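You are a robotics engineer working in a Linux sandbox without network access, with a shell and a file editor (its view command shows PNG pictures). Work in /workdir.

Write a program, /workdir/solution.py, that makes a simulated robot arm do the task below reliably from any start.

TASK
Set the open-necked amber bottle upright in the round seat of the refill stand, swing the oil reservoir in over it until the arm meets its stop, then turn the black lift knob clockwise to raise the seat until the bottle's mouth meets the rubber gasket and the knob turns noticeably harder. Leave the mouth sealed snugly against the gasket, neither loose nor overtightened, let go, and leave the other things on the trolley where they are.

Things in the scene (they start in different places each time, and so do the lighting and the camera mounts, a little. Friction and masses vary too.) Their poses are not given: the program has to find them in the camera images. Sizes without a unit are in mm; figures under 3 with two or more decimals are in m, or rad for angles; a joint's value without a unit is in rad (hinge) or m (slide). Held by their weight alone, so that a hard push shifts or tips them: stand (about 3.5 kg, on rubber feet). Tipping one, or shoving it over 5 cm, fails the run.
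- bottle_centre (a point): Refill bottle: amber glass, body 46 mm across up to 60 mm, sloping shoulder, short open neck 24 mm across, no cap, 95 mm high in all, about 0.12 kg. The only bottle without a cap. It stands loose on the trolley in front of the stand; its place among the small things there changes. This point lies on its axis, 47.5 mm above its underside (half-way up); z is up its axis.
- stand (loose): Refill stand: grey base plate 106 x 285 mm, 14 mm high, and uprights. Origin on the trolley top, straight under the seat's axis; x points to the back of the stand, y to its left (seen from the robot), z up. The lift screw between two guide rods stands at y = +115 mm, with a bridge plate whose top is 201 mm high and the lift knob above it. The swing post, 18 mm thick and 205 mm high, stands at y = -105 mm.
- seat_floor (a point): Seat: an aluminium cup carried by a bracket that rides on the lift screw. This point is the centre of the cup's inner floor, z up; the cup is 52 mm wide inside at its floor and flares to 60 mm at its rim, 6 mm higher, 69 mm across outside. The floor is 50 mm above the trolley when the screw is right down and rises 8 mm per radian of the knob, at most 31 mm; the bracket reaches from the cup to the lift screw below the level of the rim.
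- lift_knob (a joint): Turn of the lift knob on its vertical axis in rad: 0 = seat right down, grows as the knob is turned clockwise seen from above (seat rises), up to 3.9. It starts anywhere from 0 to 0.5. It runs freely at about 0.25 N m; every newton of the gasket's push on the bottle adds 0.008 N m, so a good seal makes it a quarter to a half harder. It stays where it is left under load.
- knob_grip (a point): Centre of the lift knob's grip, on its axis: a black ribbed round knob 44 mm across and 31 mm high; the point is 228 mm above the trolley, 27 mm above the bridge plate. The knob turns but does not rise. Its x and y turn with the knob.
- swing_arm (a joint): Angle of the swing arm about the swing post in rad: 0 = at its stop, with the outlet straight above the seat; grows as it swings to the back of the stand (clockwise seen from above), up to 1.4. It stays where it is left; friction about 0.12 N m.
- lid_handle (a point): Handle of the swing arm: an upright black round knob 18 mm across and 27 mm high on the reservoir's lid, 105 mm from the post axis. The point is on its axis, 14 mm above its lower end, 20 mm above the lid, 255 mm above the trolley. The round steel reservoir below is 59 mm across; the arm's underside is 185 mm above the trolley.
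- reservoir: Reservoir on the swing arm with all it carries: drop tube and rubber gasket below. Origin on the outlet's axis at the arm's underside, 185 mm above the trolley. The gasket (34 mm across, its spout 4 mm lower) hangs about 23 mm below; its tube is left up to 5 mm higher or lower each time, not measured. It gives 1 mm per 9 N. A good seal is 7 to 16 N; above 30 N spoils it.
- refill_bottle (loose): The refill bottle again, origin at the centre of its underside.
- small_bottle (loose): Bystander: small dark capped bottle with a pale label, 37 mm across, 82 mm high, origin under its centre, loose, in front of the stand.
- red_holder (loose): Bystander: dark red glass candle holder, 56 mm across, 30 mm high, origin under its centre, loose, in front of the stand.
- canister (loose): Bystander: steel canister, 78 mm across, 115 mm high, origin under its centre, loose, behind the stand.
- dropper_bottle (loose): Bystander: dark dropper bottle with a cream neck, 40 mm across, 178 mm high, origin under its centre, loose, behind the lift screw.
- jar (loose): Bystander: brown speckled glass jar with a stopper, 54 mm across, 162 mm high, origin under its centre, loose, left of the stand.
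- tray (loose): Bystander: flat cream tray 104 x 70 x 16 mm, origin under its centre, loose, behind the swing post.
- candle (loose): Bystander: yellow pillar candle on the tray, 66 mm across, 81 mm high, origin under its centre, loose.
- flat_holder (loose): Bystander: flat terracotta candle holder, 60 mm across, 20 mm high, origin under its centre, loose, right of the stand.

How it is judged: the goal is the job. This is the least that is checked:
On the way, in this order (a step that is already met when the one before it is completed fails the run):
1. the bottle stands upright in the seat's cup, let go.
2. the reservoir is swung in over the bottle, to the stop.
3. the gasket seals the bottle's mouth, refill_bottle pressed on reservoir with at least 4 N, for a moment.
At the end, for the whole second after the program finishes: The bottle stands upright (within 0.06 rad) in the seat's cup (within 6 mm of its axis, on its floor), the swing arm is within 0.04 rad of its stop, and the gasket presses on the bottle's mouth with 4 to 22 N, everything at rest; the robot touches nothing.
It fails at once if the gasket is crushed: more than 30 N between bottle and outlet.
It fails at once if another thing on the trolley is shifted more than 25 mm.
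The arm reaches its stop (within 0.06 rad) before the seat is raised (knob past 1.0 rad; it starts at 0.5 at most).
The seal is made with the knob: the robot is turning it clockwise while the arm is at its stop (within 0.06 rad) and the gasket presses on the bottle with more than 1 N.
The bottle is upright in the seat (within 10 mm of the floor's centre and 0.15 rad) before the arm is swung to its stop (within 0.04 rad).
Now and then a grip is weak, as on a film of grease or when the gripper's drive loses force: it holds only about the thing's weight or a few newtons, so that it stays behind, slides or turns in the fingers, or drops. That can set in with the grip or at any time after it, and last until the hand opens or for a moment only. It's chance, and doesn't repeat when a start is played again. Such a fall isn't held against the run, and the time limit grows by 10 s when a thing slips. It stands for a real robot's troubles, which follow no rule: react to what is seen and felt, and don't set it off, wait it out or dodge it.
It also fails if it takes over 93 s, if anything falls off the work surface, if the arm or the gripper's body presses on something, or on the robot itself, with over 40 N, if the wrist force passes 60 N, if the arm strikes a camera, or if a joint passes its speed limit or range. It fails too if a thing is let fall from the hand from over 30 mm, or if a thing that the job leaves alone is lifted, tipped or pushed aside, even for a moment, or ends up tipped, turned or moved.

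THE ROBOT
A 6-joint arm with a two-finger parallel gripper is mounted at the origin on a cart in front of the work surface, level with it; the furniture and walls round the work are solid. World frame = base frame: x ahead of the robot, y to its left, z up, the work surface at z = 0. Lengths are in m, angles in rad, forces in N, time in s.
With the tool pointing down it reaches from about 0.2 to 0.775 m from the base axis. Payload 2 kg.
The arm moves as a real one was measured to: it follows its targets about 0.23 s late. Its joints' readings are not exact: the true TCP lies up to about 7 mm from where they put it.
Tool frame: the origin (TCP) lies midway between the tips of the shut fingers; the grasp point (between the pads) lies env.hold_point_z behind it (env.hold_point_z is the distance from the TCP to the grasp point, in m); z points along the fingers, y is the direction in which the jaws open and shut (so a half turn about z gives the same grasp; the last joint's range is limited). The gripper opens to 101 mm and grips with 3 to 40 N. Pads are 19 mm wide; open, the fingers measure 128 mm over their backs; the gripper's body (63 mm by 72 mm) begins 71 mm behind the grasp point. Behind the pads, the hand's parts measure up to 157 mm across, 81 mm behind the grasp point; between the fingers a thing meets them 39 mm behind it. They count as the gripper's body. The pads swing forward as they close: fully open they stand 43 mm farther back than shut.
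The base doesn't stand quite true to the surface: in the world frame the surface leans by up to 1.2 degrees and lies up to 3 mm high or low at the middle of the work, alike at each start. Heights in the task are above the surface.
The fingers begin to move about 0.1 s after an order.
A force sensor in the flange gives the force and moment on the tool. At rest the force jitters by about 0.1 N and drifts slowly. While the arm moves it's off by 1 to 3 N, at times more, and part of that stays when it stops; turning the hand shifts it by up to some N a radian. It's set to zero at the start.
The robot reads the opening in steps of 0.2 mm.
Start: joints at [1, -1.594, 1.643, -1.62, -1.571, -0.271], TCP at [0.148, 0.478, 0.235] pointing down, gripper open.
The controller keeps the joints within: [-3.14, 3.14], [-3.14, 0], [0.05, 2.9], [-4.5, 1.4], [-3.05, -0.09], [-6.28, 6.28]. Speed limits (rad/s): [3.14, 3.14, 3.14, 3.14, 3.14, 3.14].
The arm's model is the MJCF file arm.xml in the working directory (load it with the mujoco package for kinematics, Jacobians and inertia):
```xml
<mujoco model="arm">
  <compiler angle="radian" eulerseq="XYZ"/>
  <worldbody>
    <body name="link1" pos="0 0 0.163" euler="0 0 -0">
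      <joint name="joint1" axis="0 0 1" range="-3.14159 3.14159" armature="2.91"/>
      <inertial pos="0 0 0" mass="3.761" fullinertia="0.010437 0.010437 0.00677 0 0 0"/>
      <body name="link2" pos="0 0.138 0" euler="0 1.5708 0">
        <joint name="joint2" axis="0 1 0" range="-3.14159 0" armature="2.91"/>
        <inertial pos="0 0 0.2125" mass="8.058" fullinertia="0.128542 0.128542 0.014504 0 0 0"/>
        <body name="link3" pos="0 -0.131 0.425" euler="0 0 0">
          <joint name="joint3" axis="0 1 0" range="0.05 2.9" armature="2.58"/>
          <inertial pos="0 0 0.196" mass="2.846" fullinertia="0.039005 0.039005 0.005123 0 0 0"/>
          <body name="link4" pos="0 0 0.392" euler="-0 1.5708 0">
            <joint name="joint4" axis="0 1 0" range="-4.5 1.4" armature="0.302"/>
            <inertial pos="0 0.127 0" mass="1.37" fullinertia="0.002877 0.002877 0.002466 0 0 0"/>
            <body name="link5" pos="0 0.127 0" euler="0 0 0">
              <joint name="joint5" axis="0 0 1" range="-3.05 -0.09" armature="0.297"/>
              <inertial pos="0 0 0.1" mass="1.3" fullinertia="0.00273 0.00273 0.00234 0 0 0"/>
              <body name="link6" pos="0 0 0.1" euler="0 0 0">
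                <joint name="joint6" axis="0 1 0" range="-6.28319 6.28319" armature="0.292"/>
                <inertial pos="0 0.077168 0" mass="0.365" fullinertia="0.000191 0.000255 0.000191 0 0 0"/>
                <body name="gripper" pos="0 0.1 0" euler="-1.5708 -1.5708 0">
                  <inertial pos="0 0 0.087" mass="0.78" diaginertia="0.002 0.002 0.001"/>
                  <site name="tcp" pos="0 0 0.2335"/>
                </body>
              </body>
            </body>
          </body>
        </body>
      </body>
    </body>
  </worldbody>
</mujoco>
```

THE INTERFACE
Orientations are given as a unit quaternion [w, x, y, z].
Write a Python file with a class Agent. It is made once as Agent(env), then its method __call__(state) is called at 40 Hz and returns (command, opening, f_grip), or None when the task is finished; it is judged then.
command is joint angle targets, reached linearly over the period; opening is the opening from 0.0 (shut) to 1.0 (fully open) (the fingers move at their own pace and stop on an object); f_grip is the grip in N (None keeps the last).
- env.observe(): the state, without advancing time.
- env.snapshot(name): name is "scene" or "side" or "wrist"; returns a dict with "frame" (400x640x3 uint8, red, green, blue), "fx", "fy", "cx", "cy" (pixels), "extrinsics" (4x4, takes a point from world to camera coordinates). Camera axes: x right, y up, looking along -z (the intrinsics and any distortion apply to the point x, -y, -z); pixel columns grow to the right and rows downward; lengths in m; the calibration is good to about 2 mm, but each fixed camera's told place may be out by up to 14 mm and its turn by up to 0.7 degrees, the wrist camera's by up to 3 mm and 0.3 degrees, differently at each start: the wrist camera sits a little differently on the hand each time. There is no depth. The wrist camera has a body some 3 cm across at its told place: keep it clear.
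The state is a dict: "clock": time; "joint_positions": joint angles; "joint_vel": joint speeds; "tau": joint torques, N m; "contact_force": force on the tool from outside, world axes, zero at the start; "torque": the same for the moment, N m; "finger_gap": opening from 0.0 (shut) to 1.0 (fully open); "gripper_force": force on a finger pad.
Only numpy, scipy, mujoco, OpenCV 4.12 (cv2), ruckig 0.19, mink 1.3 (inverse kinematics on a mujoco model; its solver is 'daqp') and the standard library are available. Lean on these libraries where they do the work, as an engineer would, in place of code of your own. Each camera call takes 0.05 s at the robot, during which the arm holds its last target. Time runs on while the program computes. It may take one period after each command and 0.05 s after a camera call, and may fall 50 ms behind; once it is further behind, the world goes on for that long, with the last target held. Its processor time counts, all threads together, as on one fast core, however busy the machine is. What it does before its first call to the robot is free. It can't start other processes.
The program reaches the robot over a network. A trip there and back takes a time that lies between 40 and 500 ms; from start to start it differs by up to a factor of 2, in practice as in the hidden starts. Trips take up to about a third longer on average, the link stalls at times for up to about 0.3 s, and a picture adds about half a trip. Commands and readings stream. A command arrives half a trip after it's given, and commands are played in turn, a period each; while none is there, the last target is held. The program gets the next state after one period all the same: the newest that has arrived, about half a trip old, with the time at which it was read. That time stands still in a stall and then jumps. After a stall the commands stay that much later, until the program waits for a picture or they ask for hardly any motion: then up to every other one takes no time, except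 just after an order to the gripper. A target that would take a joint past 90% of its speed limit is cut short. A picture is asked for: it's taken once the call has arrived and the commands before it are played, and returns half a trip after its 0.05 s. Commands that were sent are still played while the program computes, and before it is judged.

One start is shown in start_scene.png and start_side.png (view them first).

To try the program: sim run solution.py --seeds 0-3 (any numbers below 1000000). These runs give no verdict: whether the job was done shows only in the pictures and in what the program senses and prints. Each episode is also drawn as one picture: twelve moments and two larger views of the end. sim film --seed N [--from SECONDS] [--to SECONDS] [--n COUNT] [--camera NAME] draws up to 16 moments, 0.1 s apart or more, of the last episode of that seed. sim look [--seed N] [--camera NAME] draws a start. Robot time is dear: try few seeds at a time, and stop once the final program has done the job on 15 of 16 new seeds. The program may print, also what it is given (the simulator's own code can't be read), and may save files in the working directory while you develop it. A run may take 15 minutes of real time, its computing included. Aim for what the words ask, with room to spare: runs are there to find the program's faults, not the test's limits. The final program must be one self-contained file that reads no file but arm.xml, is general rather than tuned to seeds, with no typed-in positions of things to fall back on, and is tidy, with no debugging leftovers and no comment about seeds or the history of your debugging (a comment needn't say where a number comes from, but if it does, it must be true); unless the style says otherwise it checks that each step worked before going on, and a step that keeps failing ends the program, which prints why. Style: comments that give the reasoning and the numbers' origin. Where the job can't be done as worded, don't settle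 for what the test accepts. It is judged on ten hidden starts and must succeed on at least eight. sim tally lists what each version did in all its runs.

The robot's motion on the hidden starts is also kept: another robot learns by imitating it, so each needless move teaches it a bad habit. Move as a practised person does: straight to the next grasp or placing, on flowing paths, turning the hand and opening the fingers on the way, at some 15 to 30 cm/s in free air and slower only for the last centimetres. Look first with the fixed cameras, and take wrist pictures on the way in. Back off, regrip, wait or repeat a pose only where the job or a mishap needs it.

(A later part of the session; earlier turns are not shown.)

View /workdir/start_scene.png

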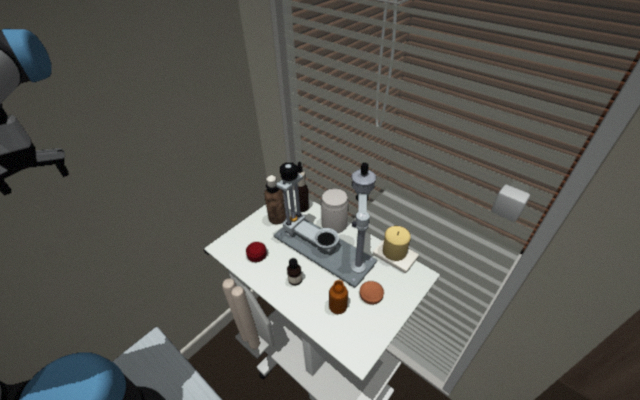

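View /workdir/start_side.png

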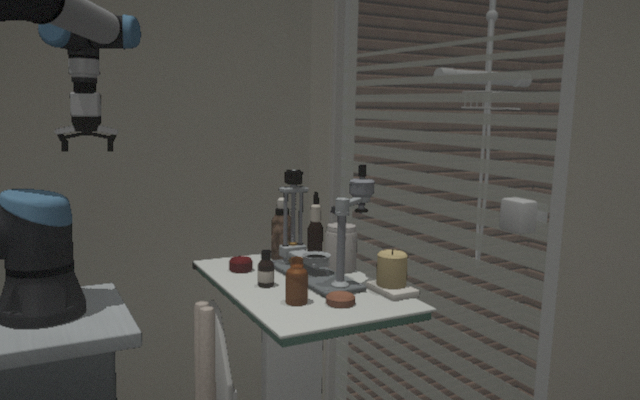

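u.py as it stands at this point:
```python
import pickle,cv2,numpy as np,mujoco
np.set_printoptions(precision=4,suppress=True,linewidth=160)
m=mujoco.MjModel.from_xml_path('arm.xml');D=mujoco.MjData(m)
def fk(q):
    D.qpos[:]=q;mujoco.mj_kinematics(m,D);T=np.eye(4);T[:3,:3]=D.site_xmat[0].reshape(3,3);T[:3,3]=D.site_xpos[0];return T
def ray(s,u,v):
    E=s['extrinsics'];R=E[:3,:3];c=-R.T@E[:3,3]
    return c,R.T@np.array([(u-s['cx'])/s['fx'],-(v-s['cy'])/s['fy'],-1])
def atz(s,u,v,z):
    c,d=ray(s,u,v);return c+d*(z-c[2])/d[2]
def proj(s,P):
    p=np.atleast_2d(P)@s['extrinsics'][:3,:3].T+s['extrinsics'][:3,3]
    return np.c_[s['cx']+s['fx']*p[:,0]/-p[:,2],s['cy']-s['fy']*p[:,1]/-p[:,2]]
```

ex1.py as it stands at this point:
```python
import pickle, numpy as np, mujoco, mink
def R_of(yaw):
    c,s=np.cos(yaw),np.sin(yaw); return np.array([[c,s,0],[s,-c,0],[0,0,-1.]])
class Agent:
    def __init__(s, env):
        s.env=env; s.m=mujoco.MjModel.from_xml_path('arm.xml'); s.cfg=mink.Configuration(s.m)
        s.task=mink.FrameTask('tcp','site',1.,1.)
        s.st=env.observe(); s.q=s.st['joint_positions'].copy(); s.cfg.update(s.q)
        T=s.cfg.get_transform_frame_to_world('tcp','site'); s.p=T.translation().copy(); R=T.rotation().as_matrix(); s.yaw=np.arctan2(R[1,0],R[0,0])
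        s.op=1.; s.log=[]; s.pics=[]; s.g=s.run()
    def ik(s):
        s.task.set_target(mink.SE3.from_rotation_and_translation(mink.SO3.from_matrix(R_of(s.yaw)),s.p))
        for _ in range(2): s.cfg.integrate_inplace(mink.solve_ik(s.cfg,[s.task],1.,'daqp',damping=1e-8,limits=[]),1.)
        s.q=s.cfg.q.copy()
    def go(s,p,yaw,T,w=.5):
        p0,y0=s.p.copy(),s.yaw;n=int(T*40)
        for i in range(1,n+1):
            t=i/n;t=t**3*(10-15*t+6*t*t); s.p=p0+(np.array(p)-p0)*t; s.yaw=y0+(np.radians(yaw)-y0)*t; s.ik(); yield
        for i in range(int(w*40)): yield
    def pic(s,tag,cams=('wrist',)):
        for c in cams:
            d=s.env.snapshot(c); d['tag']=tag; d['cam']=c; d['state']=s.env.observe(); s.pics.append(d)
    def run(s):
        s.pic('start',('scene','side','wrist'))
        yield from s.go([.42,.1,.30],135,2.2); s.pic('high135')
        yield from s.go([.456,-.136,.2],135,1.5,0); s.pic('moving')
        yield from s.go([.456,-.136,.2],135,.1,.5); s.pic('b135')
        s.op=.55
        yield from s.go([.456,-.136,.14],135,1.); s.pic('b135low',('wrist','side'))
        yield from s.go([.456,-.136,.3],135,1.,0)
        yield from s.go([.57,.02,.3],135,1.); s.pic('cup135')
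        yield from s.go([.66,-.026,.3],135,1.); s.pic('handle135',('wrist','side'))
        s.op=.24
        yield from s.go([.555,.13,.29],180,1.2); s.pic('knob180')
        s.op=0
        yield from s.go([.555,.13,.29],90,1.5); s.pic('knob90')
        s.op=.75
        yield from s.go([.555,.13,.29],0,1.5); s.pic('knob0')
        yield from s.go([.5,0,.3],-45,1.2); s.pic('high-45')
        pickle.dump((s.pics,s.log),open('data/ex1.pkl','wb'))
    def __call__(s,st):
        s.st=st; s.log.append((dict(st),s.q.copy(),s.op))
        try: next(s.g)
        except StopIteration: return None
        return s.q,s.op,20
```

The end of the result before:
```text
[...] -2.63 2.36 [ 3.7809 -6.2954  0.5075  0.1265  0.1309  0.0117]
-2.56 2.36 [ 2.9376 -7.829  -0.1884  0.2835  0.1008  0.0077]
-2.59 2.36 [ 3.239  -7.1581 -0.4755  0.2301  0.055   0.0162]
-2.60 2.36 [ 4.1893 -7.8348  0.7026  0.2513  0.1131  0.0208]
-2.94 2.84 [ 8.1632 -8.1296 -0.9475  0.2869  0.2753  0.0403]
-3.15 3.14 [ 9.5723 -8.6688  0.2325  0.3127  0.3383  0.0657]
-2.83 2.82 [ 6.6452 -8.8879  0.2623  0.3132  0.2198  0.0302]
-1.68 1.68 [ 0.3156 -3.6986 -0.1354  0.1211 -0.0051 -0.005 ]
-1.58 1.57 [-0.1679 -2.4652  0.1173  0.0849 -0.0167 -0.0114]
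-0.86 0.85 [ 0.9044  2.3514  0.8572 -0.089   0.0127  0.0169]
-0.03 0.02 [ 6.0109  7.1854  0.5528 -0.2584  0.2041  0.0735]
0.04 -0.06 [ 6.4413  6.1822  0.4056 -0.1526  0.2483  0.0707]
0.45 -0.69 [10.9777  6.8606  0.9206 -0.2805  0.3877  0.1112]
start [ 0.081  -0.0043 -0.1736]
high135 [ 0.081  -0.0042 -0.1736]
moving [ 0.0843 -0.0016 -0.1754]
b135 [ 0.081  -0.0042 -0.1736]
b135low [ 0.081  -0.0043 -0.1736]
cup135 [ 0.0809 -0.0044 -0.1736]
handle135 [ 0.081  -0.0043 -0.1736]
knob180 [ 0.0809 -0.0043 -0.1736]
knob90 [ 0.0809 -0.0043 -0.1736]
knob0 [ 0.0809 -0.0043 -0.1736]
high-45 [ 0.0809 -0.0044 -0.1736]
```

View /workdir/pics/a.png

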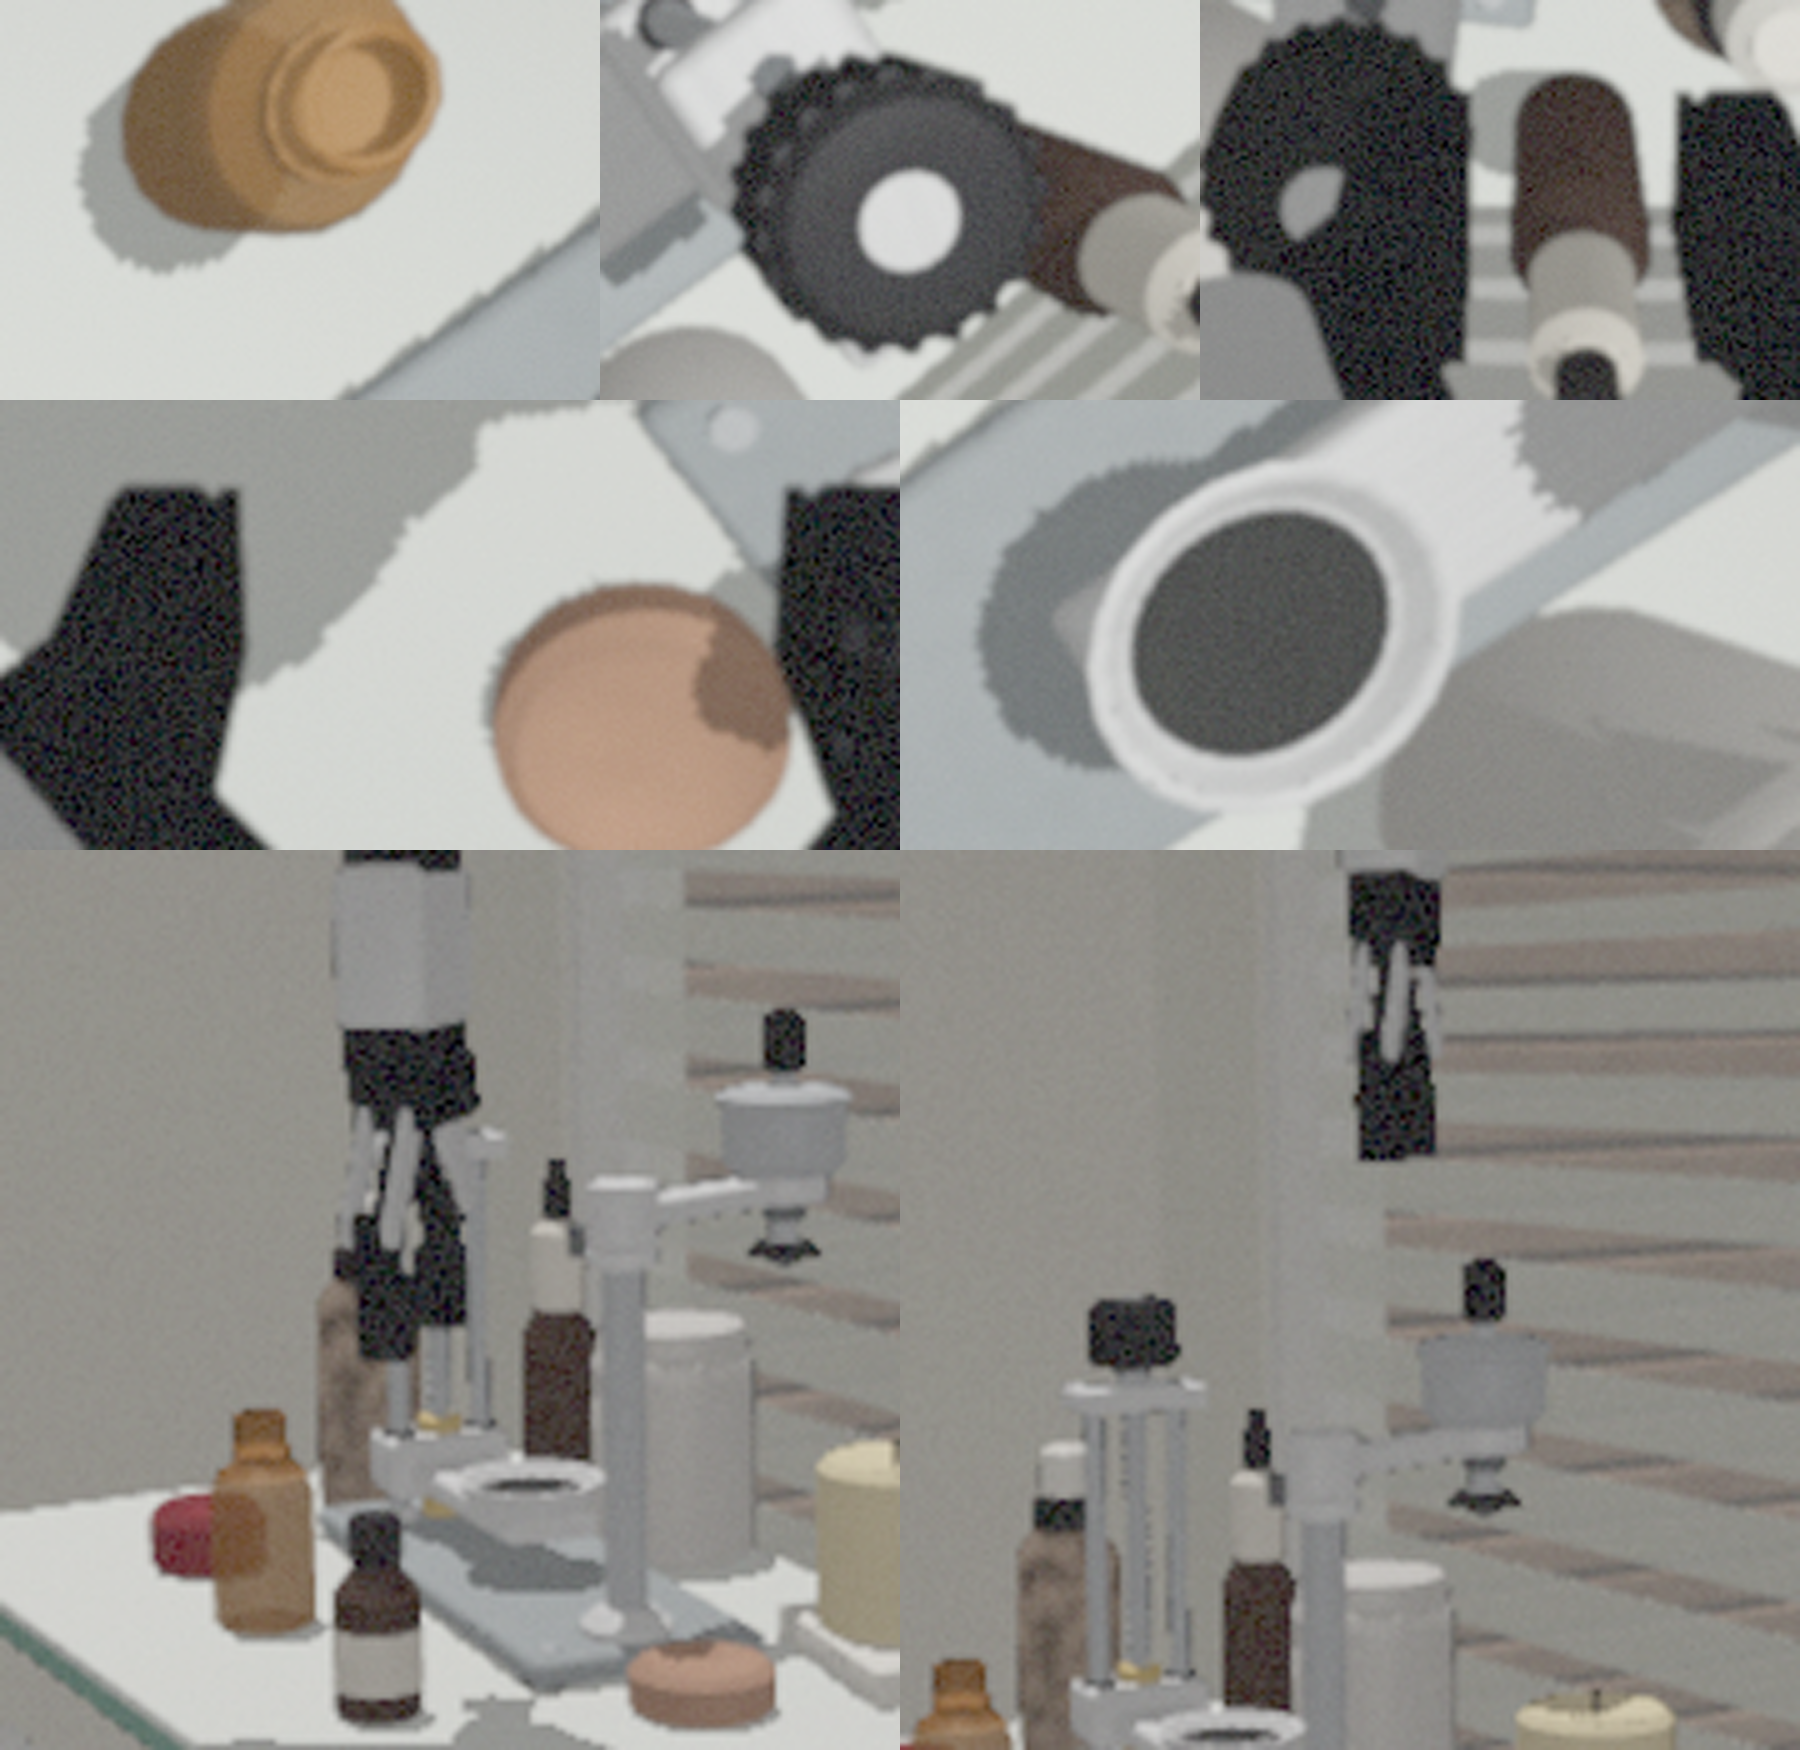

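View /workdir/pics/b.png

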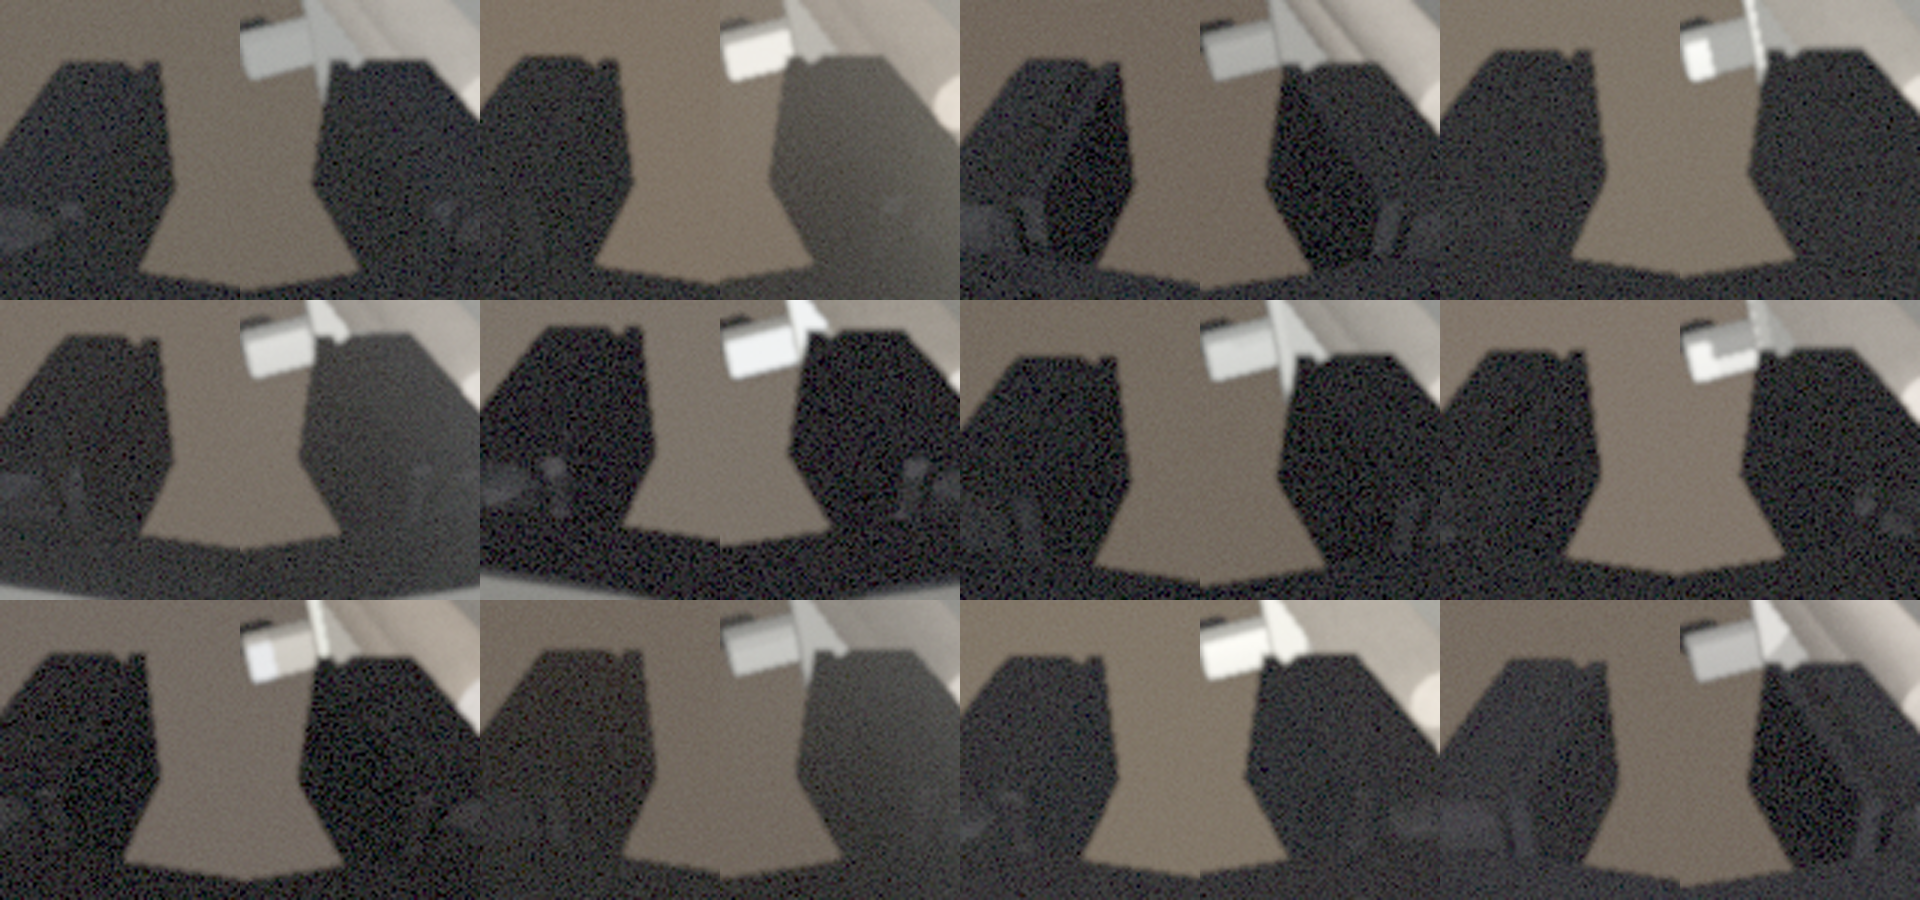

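```bash
cd /workdir; cat > per.py <<'E'
from dataclasses import dataclass

import cv2
import mink
import mujoco
import numpy as np
from ruckig import InputParameter, Ruckig, Trajectory
from scipy.interpolate import BSpline
from scipy.optimize import least_squares
from scipy.spatial.transform import Rotation

cv2.setNumThreads(1)

DT = 0.025
UP = np.array([0.0, 0.0, 1.0])

# Sizes from the task's description, in m.
BOTTLE_HEIGHT, BOTTLE_RADIUS, NECK = 0.095, 0.023, 0.024
SEAT_LOW, SEAT_PER_RAD = 0.050, 0.008
SCREW_Y, POST_Y, ARM_LENGTH = 0.115, -0.105, 0.105
KNOB_TOP, KNOB_WIDTH = 0.2435, 0.044
HANDLE_Z, HANDLE_WIDTH = 0.255, 0.018
JAW_SPAN, PAD_HALF_WIDTH = 0.101, 0.0095


@dataclass(frozen=True)
class Shape:
    """A solid of revolution: (radius, height) rings about its reference point."""
    rings: tuple
    tone: str


SHAPES = {
    "bottle": Shape(((0.0225, -0.047), (0.023, 0.0125), (0.012, 0.031), (0.012, 0.0475)), "amber"),
    "cup": Shape(((0.023, 0.0), (0.023, 0.0)), "dark"),
    "knob": Shape(((0.022, -0.031), (0.022, -0.002)), "dark"),
    "dot": Shape(((0.007, 0.0), (0.007, 0.0)), "light"),
    "handle": Shape(((0.009, -0.0135), (0.009, 0.012)), "dark"),
}


def setback(gap):
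    """How far the fingertips stand behind the TCP: the pads swing on links, and a link of 55 mm
    starting 3.3 degrees off the axis gives the stated 43 mm at the full 101 mm."""
    link, start = 0.055, 0.0576
    return link * (np.sqrt(1 - start ** 2) - np.sqrt(1 - (start + gap / 2 / link) ** 2))


def moved(pose, points):
    return points @ pose[:3, :3].T + pose[:3, 3]


def rigid(shift, turn):
    pose = np.eye(4)
    pose[:3, :3], pose[:3, 3] = cv2.Rodrigues(np.asarray(turn, float))[0], shift
    return pose


class Picture:
    """A camera frame with its geometry, and the image measurements made in it."""

    def __init__(self, shot):
        self.rgb = shot["frame"].astype(np.float32)
        self.focal = np.array([shot["fx"], -shot["fy"]])
        self.centre = np.array([shot["cx"], shot["cy"]])
        self.told = np.array(shot["extrinsics"])
        self.view = self.told
        self.hidden = np.zeros(self.rgb.shape[:2], np.uint8)
        red, green, blue = cv2.split(self.rgb)
        grey = (red + green + blue) / 3
        # Searching uses ratios, which the lighting hardly changes. Edges are placed in channels
        # that are linear in the colours, where blur does not shift them.
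        glow = np.log(cv2.blur(np.maximum(red, green), (2, 2), anchor=(0, 0)) * 0 + np.maximum(red, green) + 12)
        self.search = {"dark": -glow, "light": glow,
                       "amber": 4 * np.clip(np.minimum(green - blue, red - green) / (red + 20), 0, 0.3)}
        self.edge = {"dark": -grey, "light": grey, "amber": red - blue}

    def pixel(self, points):
        local = moved(self.view, points)
        return self.centre + self.focal * local[..., :2] / -local[..., 2:]

    def depth(self, point):
        return -moved(self.view, point)[2]

    def point(self, pixel, depth):
        return moved(np.linalg.inv(self.view), np.append((pixel - self.centre) / self.focal, -1) * depth)

    def at_height(self, pixel, z):
        eye, ahead = self.point(pixel, 0), self.point(pixel, 1)
        return eye + (ahead - eye) * (z - eye[2]) / (ahead[2] - eye[2])

    def hulls(self, shape, point, axis=UP):
        """The outline of each section of a shape."""
        a = np.linspace(0, 2 * np.pi, 48, endpoint=False)
        side = np.cross(axis, UP) if abs(axis[2]) < 0.7 else np.cross(axis, [1, 0, 0])
        side /= np.linalg.norm(side)
        circle = np.outer(np.cos(a), side) + np.outer(np.sin(a), np.cross(axis, side))
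        rings = [self.pixel(point + r * circle + h * axis).astype(np.float32) for r, h in shape.rings]
        return [cv2.convexHull(np.vstack(pair))[:, 0] for pair in zip(rings, rings[1:])]

    def match(self, shape, point, reach, axis=UP):
        """Contrast between a shape's inside and its surround for every shift of up to `reach`
        pixels; returns the map and the pixel of the reference point at the map's corner."""
        at = self.pixel(point)
        hulls = [h - at for h in self.hulls(shape, point, axis)]
        extent = np.abs(np.vstack(hulls)).max()
        band = int(np.clip(0.2 * extent, 3, 7))
        half = int(extent) + band + 2
        inside = np.zeros((2 * half + 1,) * 2, np.uint8)
        for h in hulls:
            cv2.fillConvexPoly(inside, np.round((h + half) * 16).astype(np.int32), 1, shift=4)
        ring = cv2.dilate(inside, cv2.getStructuringElement(cv2.MORPH_ELLIPSE, (2 * band + 1,) * 2)) - inside
        kernel = (inside / inside.sum() - ring / ring.sum()).astype(np.float32)
        at = np.round(at)
        size = 2 * (int(reach) + half) + 1
        patch = cv2.getRectSubPix(self.search[shape.tone], (size, size), tuple(at))
        return cv2.matchTemplate(patch, kernel, cv2.TM_CCORR), at - int(reach)

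    def peaks(self, shape, point, reach, count, axis=UP):
        """The best matches as (contrast, pixel)."""
        score, corner = self.match(shape, point, reach, axis)
        found = []
        for _ in range(count):
            _, best, _, at = cv2.minMaxLoc(score)
            found.append((best, corner + at))
            cv2.circle(score, at, 8, -9, -1)
        return found

    def edges(self, tone, pixels, normals, reach):
        """Offset along each outward normal of the steepest fall of a tone, and whether it counts."""
        steps = np.arange(-reach - 1, reach + 1.01, 0.5)
        along = normals[:, ::-1] * [1, -1]
        profile = 0
        for side in (-1, 0, 1):
            grid = ((pixels + side * along)[:, None] + steps[:, None] * normals[:, None]).astype(np.float32)
            profile = profile + cv2.remap(self.edge[tone], grid, None, cv2.INTER_LINEAR, borderMode=cv2.BORDER_REPLICATE) / 3
        fall = profile[:, :-4] - profile[:, 4:]
        strength, best = fall.max(1), fall.argmax(1)
        near = np.abs(np.arange(fall.shape[1]) - best[:, None]) <= 4
        weight = np.maximum(fall - strength[:, None] / 2, 0) * near + 1e-9
        offset = weight @ steps[2:-2] / weight.sum(1)
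        u, v = np.round(pixels).astype(int).T
        rows, cols = self.hidden.shape
        seen = (u > 3) & (u < cols - 4) & (v > 3) & (v < rows - 4)
        seen[seen] = self.hidden[v[seen], u[seen]] == 0
        return offset, seen & (strength > 10)

    def outline(self, shape, point, axis):
        """Points on a shape's silhouette, 2 pixels apart, with their outward normals."""
        hulls = self.hulls(shape, point, axis)
        pixels, normals = [], []
        for hull in hulls:
            loop = np.vstack([hull, hull[:1]])
            arc = np.append(0, np.cumsum(np.linalg.norm(np.diff(loop, axis=0), axis=1)))
            at = np.linspace(0, arc[-1], int(np.clip(arc[-1] / 2, 24, 100)), endpoint=False)
            p = np.column_stack([np.interp(at, arc, c) for c in loop.T])
            n = (np.roll(p, -1, 0) - np.roll(p, 1, 0))[:, ::-1] * [1, -1]
            n /= np.linalg.norm(n, axis=1, keepdims=True)
            free = [all(cv2.pointPolygonTest(h, tuple(x), False) < 0 for h in hulls) for x in p + 0.7 * n]
            pixels.append(p[free])
            normals.append(n[free])
        return np.vstack(pixels), np.vstack(normals)

    def measure(self, shape, guess, doubt, axis=UP):
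        """Find a shape within `doubt` metres of a guess and fit its silhouette. Returns its
        reference point, the distance taken from its apparent size, or None if it is not clear."""
        depth, at = self.depth(guess), self.pixel(guess)
        if depth < 0.08 or not (0 < at[0] < self.rgb.shape[1] and 0 < at[1] < self.rgb.shape[0]):
            return None
        contrast, at = self.peaks(shape, guess, doubt * self.focal[0] / depth + 2, 1, axis)[0]
        if contrast < 0.25:
            return None
        for reach in (4, 3):
            pixels, normals = self.outline(shape, self.point(at, depth), axis)
            offset, good = self.edges(shape.tone, pixels, normals, reach)
            if good.mean() < 0.6:
                return None
            design = np.column_stack([normals, np.sum(normals * (pixels - at), 1)])
            weight = good * 1.0
            for scale in (2, 1, 0.6, 0.5):
                fit = np.linalg.lstsq(design * weight[:, None], offset * weight, rcond=None)[0]
                miss = offset - design @ fit
                weight = good / np.sqrt(1 + (miss / scale) ** 4)
            at, depth = at + fit[:2], depth / (1 + np.clip(fit[2], -0.15, 0.15))
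        agreeing = np.mean(good & (np.abs(miss) < 1))
        self.dbg = (pixels + offset[:, None] * normals, good & (np.abs(miss) < 1), contrast, agreeing)
        if agreeing < 0.6 or abs(depth / self.depth(guess) - 1) > 0.15:
            return None
        return self.point(at, depth)

    def fingertip(self, tool, side, gap):
        """Pixel of the front inner corner of a pad, from the pad's tip edge and inner edge."""
        corner = np.array([PAD_HALF_WIDTH, side * gap / 2, -setback(gap)])
        at = self.pixel(moved(tool, corner))
        for reach in (10, 3):
            for start, end, normal in (([-0.003, 0, 0], [-0.012, 0, 0], [-side, 0.0]),
                                       ([0, side * 0.0055, 0], [0, side * 0.0095, 0], [0.0, -1])):
                line = self.pixel(moved(tool, corner + np.linspace(start, end, 9)))
                line += at - self.pixel(moved(tool, corner))
                offset, good = self.edges("dark", line, np.tile(normal, (9, 1)), reach)
                if reach == 3 and (good.sum() < 7 or np.ptp(offset[good]) > 1.2):
                    return None
                at = at + np.median(offset) * np.array(normal)
        return corner, at


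def first_look(picture):
    """Rough places of the seat, knob, handle and bottle from the scene camera alone."""
    middle = picture.at_height(picture.centre + [0, 40], 0.05)

    def candidates(name, z, count):
        at = np.append(middle[:2], z)
        return [(s, picture.at_height(p, z)) for s, p in picture.peaks(SHAPES[name], at, 150, count)]

    best, top = None, 0
    knobs = candidates("knob", KNOB_TOP, 8)
    handles = candidates("handle", HANDLE_Z, 25)
    for cup_score, cup in candidates("cup", SEAT_LOW + 0.002, 8):
        for knob_score, knob in knobs:
            left = (knob - cup)[:2]
            misfit = np.linalg.norm(left) - SCREW_Y
            yaw = np.arctan2(-left[0], left[1])
            if abs(misfit) > 0.025 or abs(yaw) > 0.8:
                continue
            to_stand = np.linalg.inv(rigid([*cup[:2], 0], yaw * UP))
            for handle_score, handle in handles:
                x, y, _ = moved(to_stand, handle) - [0, POST_Y, 0]
                swing, stretch = np.arctan2(x, y), np.hypot(x, y) - ARM_LENGTH
                score = cup_score + knob_score + handle_score - (misfit ** 2 + stretch ** 2) / 0.025 ** 2
                if 0.2 < swing < 1.7 and abs(stretch) < 0.03 and score > top:
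                    best, top = (cup, yaw, swing, to_stand), score
    if best is None:
        return None
    cup, yaw, swing, to_stand = best
    for score, bottle in candidates("bottle", BOTTLE_HEIGHT / 2, 5):
        if score > 0.25 and moved(to_stand, bottle)[0] < -0.065:
            return cup, yaw, swing, bottle,top,score
    return None
E
cat > t1.py <<'E'
from u import *
from per import *
import time
for i in range(12):
    d=pickle.load(open(f'data/s{i}.pkl','rb'));t=time.time();p=Picture(d['scene']);r=first_look(p)
    print(i,r[0],round(r[1],2),round(r[2],2),moved(np.linalg.inv(rigid([*r[0][:2],0],r[1]*UP)),r[3]),np.round(r[4:],2),round(time.time()-t,3),end=' ')
    w=Picture(d['wrist']);T=fk(d['state']['joint_positions'])
    for s in(-1,1):
        f=w.fingertip(T,s,d['state']['finger_gap']*.101);print(None if f is None else np.round(f[1]-w.pixel(moved(T,f[0])),1),end='')
    print()
d=pickle.load(open(f'data/s0.pkl','rb'));cup,yaw,sw,b,*_=first_look(Picture(d['scene']));S=rigid([*cup[:2],0],yaw*UP)
G={'cup':cup,'bottle':b,'dot':moved(S,np.array([0,.115,.2435])),'handle':moved(S,np.array([.105*np.sin(sw),-.105+.105*np.cos(sw),.255]))}
print(G)
P,L=pickle.load(open('data/ex1.pkl','rb'));mount=np.linalg.inv(fk(P[2]['state']['joint_positions']))@np.linalg.inv(P[2]['extrinsics'])
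for n in G:
  for p in P:
    if p['cam']!='wrist':continue
    w=Picture(p);r=w.measure(SHAPES[n],G[n],.025)
    if r is not None: print(n,p['tag'],r,w.at_height(w.pixel(r),G[n][2]),round(w.depth(r),3),np.round(w.dbg[2:],2))
for p in P:
    if p['cam']!='wrist':continue
    w=Picture(p);T=np.linalg.inv(mount@w.told);print(p['tag'],p['state']['finger_gap'],end=' ')
    for s in(-1,1):
        f=w.fingertip(T,s,p['state']['finger_gap']*.101);print(None if f is None else np.round(f[1]-w.pixel(moved(T,f[0])),1),end='')
    print()
E
python t1.py
```

```text
0 [ 0.5703 -0.0156  0.052 ] -0.12 1.25 [-0.1223  0.0198  0.0475] [2.06 0.6 ] 0.017 [2.4 4.7][5.9 4.2]
1 [0.569  0.0234 0.052 ] 0.13 1.07 [-0.1305 -0.1393  0.0475] [2.76 0.95] 0.013 [-4.8  2.7][-2.4  3. ]
2 [ 0.5508 -0.0028  0.052 ] -0.07 1.37 [-0.1256  0.0078  0.0475] [2.76 0.89] 0.011 [2.5 3.7][3.4 5.2]
3 [ 0.5495 -0.0138  0.052 ] 0.09 1.28 [-0.1112  0.1488  0.0475] [2.42 0.82] 0.009 [-0.2  0.8][4.5 0.6]
4 [0.5722 0.0036 0.052 ] -0.07 1.1 [-0.1265 -0.1424  0.0475] [2.15 0.6 ] 0.01 [ 2.2 -4.3][ 1.1 -4.6]
5 [0.576  0.0171 0.052 ] -0.08 1.04 [-0.1296  0.0159  0.0475] [3.08 0.85] 0.009 [ 2.9 -7.1][ 4.3 -5.8]
6 [0.5751 0.0005 0.052 ] 0.02 1.03 [-0.1222 -0.0097  0.0475] [2.25 0.6 ] 0.009 [1.3 2.9][7.8 2.2]
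7 [0.5632 0.0247 0.052 ] -0.03 1.37 [-0.1174  0.1463  0.0475] [1.91 0.56] 0.009 [-2.1  0.9][1.7 0.3]
8 [0.5733 0.0248 0.052 ] 0.11 1.37 [-0.1277  0.0044  0.0475] [1.85 0.54] 0.008 [-2.3  1.8][0.9 3.1]
9 [ 0.574  -0.0054  0.052 ] 0.02 1.26 [-0.1175 -0.1298  0.0475] [2.99 0.92] 0.01 [3.2 0.7][6.9 1. ]
10 [ 0.5886 -0.0074  0.052 ] -0.12 1.04 [-0.1228  0.0146  0.0475] [2.13 0.59] 0.009 [-2.9  2.8][-3.7  2.3]
11 [ 0.5389 -0.0087  0.052 ] -0.12 1.14 [-0.1174  0.1314  0.0475] [2.86 0.83] 0.009 [4.2 3.5][3.9 5.1]
{'cup': array([ 0.5703, -0.0156,  0.052 ]), 'bottle': array([0.4511, 0.0183, 0.0475]), 'dot': array([0.5836, 0.0986, 0.2435]), 'handle': array([ 0.661, -0.099,  0.255])}
cup high135 [ 0.5688 -0.0158  0.0638] [ 0.5749 -0.0207  0.052 ] 0.479 [1.1 1. ]
cup moving [ 0.5662 -0.0216  0.0645] [ 0.5731 -0.0196  0.052 ] 0.323 [1.15 1.  ]
cup b135 [ 0.5662 -0.022   0.0644] [ 0.573  -0.0196  0.052 ] 0.316 [1.14 1.  ]
cup b135low [ 0.5654 -0.0219  0.0637] [ 0.5733 -0.0191  0.052 ] 0.261 [1.15 1.  ]
cup cup135 [ 0.5713 -0.0165  0.0672] [ 0.5736 -0.0199  0.052 ] 0.418 [1.04 1.  ]
cup handle135 [ 0.5737 -0.0178  0.0659] [ 0.5728 -0.0194  0.052 ] 0.386 [1.12 1.  ]
cup knob180 [ 0.5704 -0.013   0.0684] [ 0.5744 -0.0188  0.052 ] 0.404 [1.17 1.  ]
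cup knob0 [ 0.5732 -0.0134  0.0665] [ 0.5709 -0.0187  0.052 ] 0.393 [1.14 1.  ]
cup high-45 [ 0.5707 -0.0193  0.0665] [ 0.5711 -0.0181  0.052 ] 0.386 [1.06 1.  ]
bottle high135 [0.4587 0.0069 0.0344] [0.4558 0.0113 0.0475] 0.472 [0.93 1.  ]
bottle moving [0.4568 0.0151 0.0368] [0.4548 0.0124 0.0475] 0.312 [0.74 0.7 ]
bottle cup135 [0.4526 0.0097 0.0291] [0.4549 0.0123 0.0475] 0.417 [0.93 1.  ]
bottle knob180 [0.455  0.0116 0.0411] [0.4553 0.0133 0.0475] 0.388 [0.97 0.91]
bottle knob90 [0.4518 0.007  0.0394] [0.4537 0.0109 0.0475] 0.469 [0.94 0.98]
bottle knob0 [0.4477 0.0102 0.0367] [0.4525 0.0133 0.0475] 0.466 [0.75 0.81]
bottle high-45 [0.447  0.0173 0.026 ] [0.4525 0.0139 0.0475] 0.465 [0.88 0.99]
dot cup135 [0.5829 0.0921 0.2582] [0.5879 0.0933 0.2435] 0.215 [1.12 1.  ]
dot knob0 [0.5865 0.0938 0.2562] [0.5834 0.0913 0.2435] 0.211 [0.97 1.  ]
dot high-45 [0.5824 0.0836 0.2614] [0.5842 0.0952 0.2435] 0.227 [0.95 1.  ]
start 0.9995039682539683 [2.4 4.7][5.9 4.2]
high135 0.9995039682539683 NoneNone
moving 0.9995039682539683 [2.6 4.7][5.7 4.5]
b135 0.9995039682539683 [2.6 4.7]None
b135low 0.5504960317460317 [2.4 3.2][3.9 3.2]
cup135 0.5504960317460317 [2.2 3.1][4.1 3.2]
handle135 0.5504960317460317 [2.4 3.2][3.8 2.9]
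knob180 0.2398809523809524 None[3.9 3. ]
knob90 -0.0 NoneNone
knob0 0.7503968253968254 [2.2 3.8][4.5 3. ]
high-45 0.7503968253968254 [2.2 3.8][4.2 2.8]
```

```bash
cd /workdir; cat > t2.py <<'E'
from u import *
from per import *
d=pickle.load(open(f'data/s0.pkl','rb'))
G={'cup':np.array([.573,-.019,.052]),'bottle':np.array([.454,.012,.0475]),'dot':np.array([.586,.093,.2435]),'handle':np.array([.663,-.099,.255]),'knob':np.array([.586,.093,.2435])}
P,L=pickle.load(open('data/ex1.pkl','rb'));mount=np.linalg.inv(fk(P[2]['state']['joint_positions']))@np.linalg.inv(P[2]['extrinsics'])
obs=[];tips=[];names=list(G)
for p in P:
    if p['cam']!='wrist':continue
    w=Picture(p);T=np.linalg.inv(mount@w.told)
    for n in G:
        r=w.measure(SHAPES[n],G[n],.02)
        if r is not None: obs.append((p['tag'],names.index(n),w.told,w.pixel(r),w.depth(r)))
    for s in(-1,1):
        f=w.fingertip(T,s,p['state']['finger_gap']*.101)
        if f: tips.append((moved(np.linalg.inv(mount),f[0]),f[1]))
def px(l): return w.centre+w.focal*l[:2]/-l[2]
for usetips in (0,1):
  def res(x,show=False):
    C=rigid(x[:3],x[3:6]);r=[x[:3]/.002,x[3:6]/.003,x[21:]/.1,(x[6:21]-np.ravel(list(G.values())))/.05]
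    for tag,i,E,uv,dep in obs:
        l=moved(C@E,x[6+3*i:9+3*i]);e=px(l)-uv;r+=[e/.6,[(-l[2]/dep-1-x[21+i])/.007]]
        if show:print(tag,names[i],e*dep/.386,round((-l[2]/dep-1-x[21+i])*dep*1e3,1))
    for l,uv in tips:
        e=px(moved(C,l))-uv
        if usetips:r.append(e/.6)
        if show:print('tip',e,end='')
    return np.concatenate(r)
  s=least_squares(res,np.r_[np.zeros(6),np.ravel(list(G.values())),np.zeros(5)],loss='soft_l1');x=s.x;res(x,1);print();print(x[:6]*1e3,x[6:21].reshape(5,3),x[21:],s.cost)
E
python t2.py
```

```text
high135 cup [-0.2575 -1.019 ] -5.5
high135 bottle [ 0.0223 -0.9453] -1.1
moving cup [0.2708 0.037 ] 1.0
moving bottle [0.1259 0.0842] -0.1
b135 cup [0.3005 0.0514] 1.2
b135low cup [-0.0802 -0.0047] 2.8
cup135 cup [-0.0607 -0.0744] -0.6
cup135 bottle [-0.1049  0.2098] -5.2
cup135 dot [-0.2566 -0.0091] -0.1
handle135 cup [0.1604 0.7597] -1.3
knob180 cup [-0.1709 -0.3973] 0.4
knob180 bottle [-0.0686 -0.0391] 5.2
knob90 bottle [ 0.137  -0.2133] 3.8
knob0 cup [0.2453 0.0841] -0.1
knob0 bottle [0.4606 0.1728] 2.0
knob0 dot [-0.0089 -0.1081] -1.9
knob0 knob [-0.  0.] -0.0
high-45 cup [-0.0237  0.205 ] -0.9
high-45 bottle [-0.103   0.1126] -8.8
high-45 dot [-0.1289  0.1149] 2.7
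tip [ 1.0193 -2.4043]tip [-2.6844 -2.4855]tip [ 0.8773 -2.485 ]tip [-2.5385 -2.7855]tip [ 0.8339 -2.4967]tip [ 0.2341 -1.2341]tip [-1.3522 -1.415 ]tip [ 0.4253 -1.1802]tip [-1.5464 -1.4292]tip [ 0.1812 -1.2577]tip [-1.3399 -1.1869]tip [-1.4725 -1.2353]tip [ 0.6387 -1.7965]tip [-1.8407 -1.3064]tip [ 0.6324 -1.8191]tip [-1.5377 -1.1217]
[ 1.815  -0.393  -0.1575 -2.6382  3.4589  1.51  ] [[ 0.5722 -0.0189  0.052 ]
 [ 0.4537  0.0131  0.0474]
 [ 0.5853  0.0929  0.2466]
 [ 0.663  -0.099   0.255 ]
 [ 0.5843  0.0923  0.2385]] [ 0.0378 -0.0293  0.055   0.     -0.005 ] 13.813008266322704
high135 cup [-0.3074 -0.9257] -5.6
high135 bottle [-0.0196 -0.9216] -1.2
moving cup [0.2641 0.0178] 1.2
moving bottle [0.1412 0.0727] -0.0
b135 cup [0.2899 0.0302] 1.3
b135low cup [-0.0495 -0.0688] 2.9
cup135 cup [-0.0839 -0.027 ] -0.6
cup135 bottle [-0.1053  0.2139] -5.2
cup135 dot [-0.109  -0.1647] -0.1
handle135 cup [0.1583 0.7976] -1.4
knob180 cup [-0.259  -0.3715] 0.3
knob180 bottle [-0.0751 -0.0545] 5.1
knob90 bottle [ 0.0956 -0.1801] 3.6
knob0 cup [0.2261 0.0384] -0.0
knob0 bottle [0.4191 0.1303] 2.0
knob0 dot [ 0.1456 -0.164 ] -1.9
knob0 knob [-0.  0.] -0.0
high-45 cup [-0.0314  0.1342] -1.0
high-45 bottle [-0.1393  0.074 ] -8.8
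high-45 dot [-0.0843  0.0992] 2.6
tip [-0.025  -0.1082]tip [-0.0513 -0.2683]tip [-0.167  -0.1889]tip [ 0.0946 -0.5683]tip [-0.2104 -0.2005]tip [0.1338 0.278 ]tip [-0.0787  0.0727]tip [0.325 0.332]tip [-0.2728  0.0585]tip [0.0809 0.2545]tip [-0.0664  0.3008]tip [-0.6425  0.1449]tip [ 0.2395 -0.1184]tip [-0.1778  0.333 ]tip [ 0.2332 -0.141 ]tip [0.1252 0.5176]
[ 2.1765 -0.8675  1.874  -3.2856  4.318   1.6316] [[ 0.5722 -0.0189  0.0499]
 [ 0.4538  0.0131  0.0452]
 [ 0.5852  0.0929  0.2446]
 [ 0.663  -0.099   0.255 ]
 [ 0.5843  0.0925  0.2368]] [ 0.038  -0.0291  0.0545  0.     -0.0065] 17.3336856226518
```

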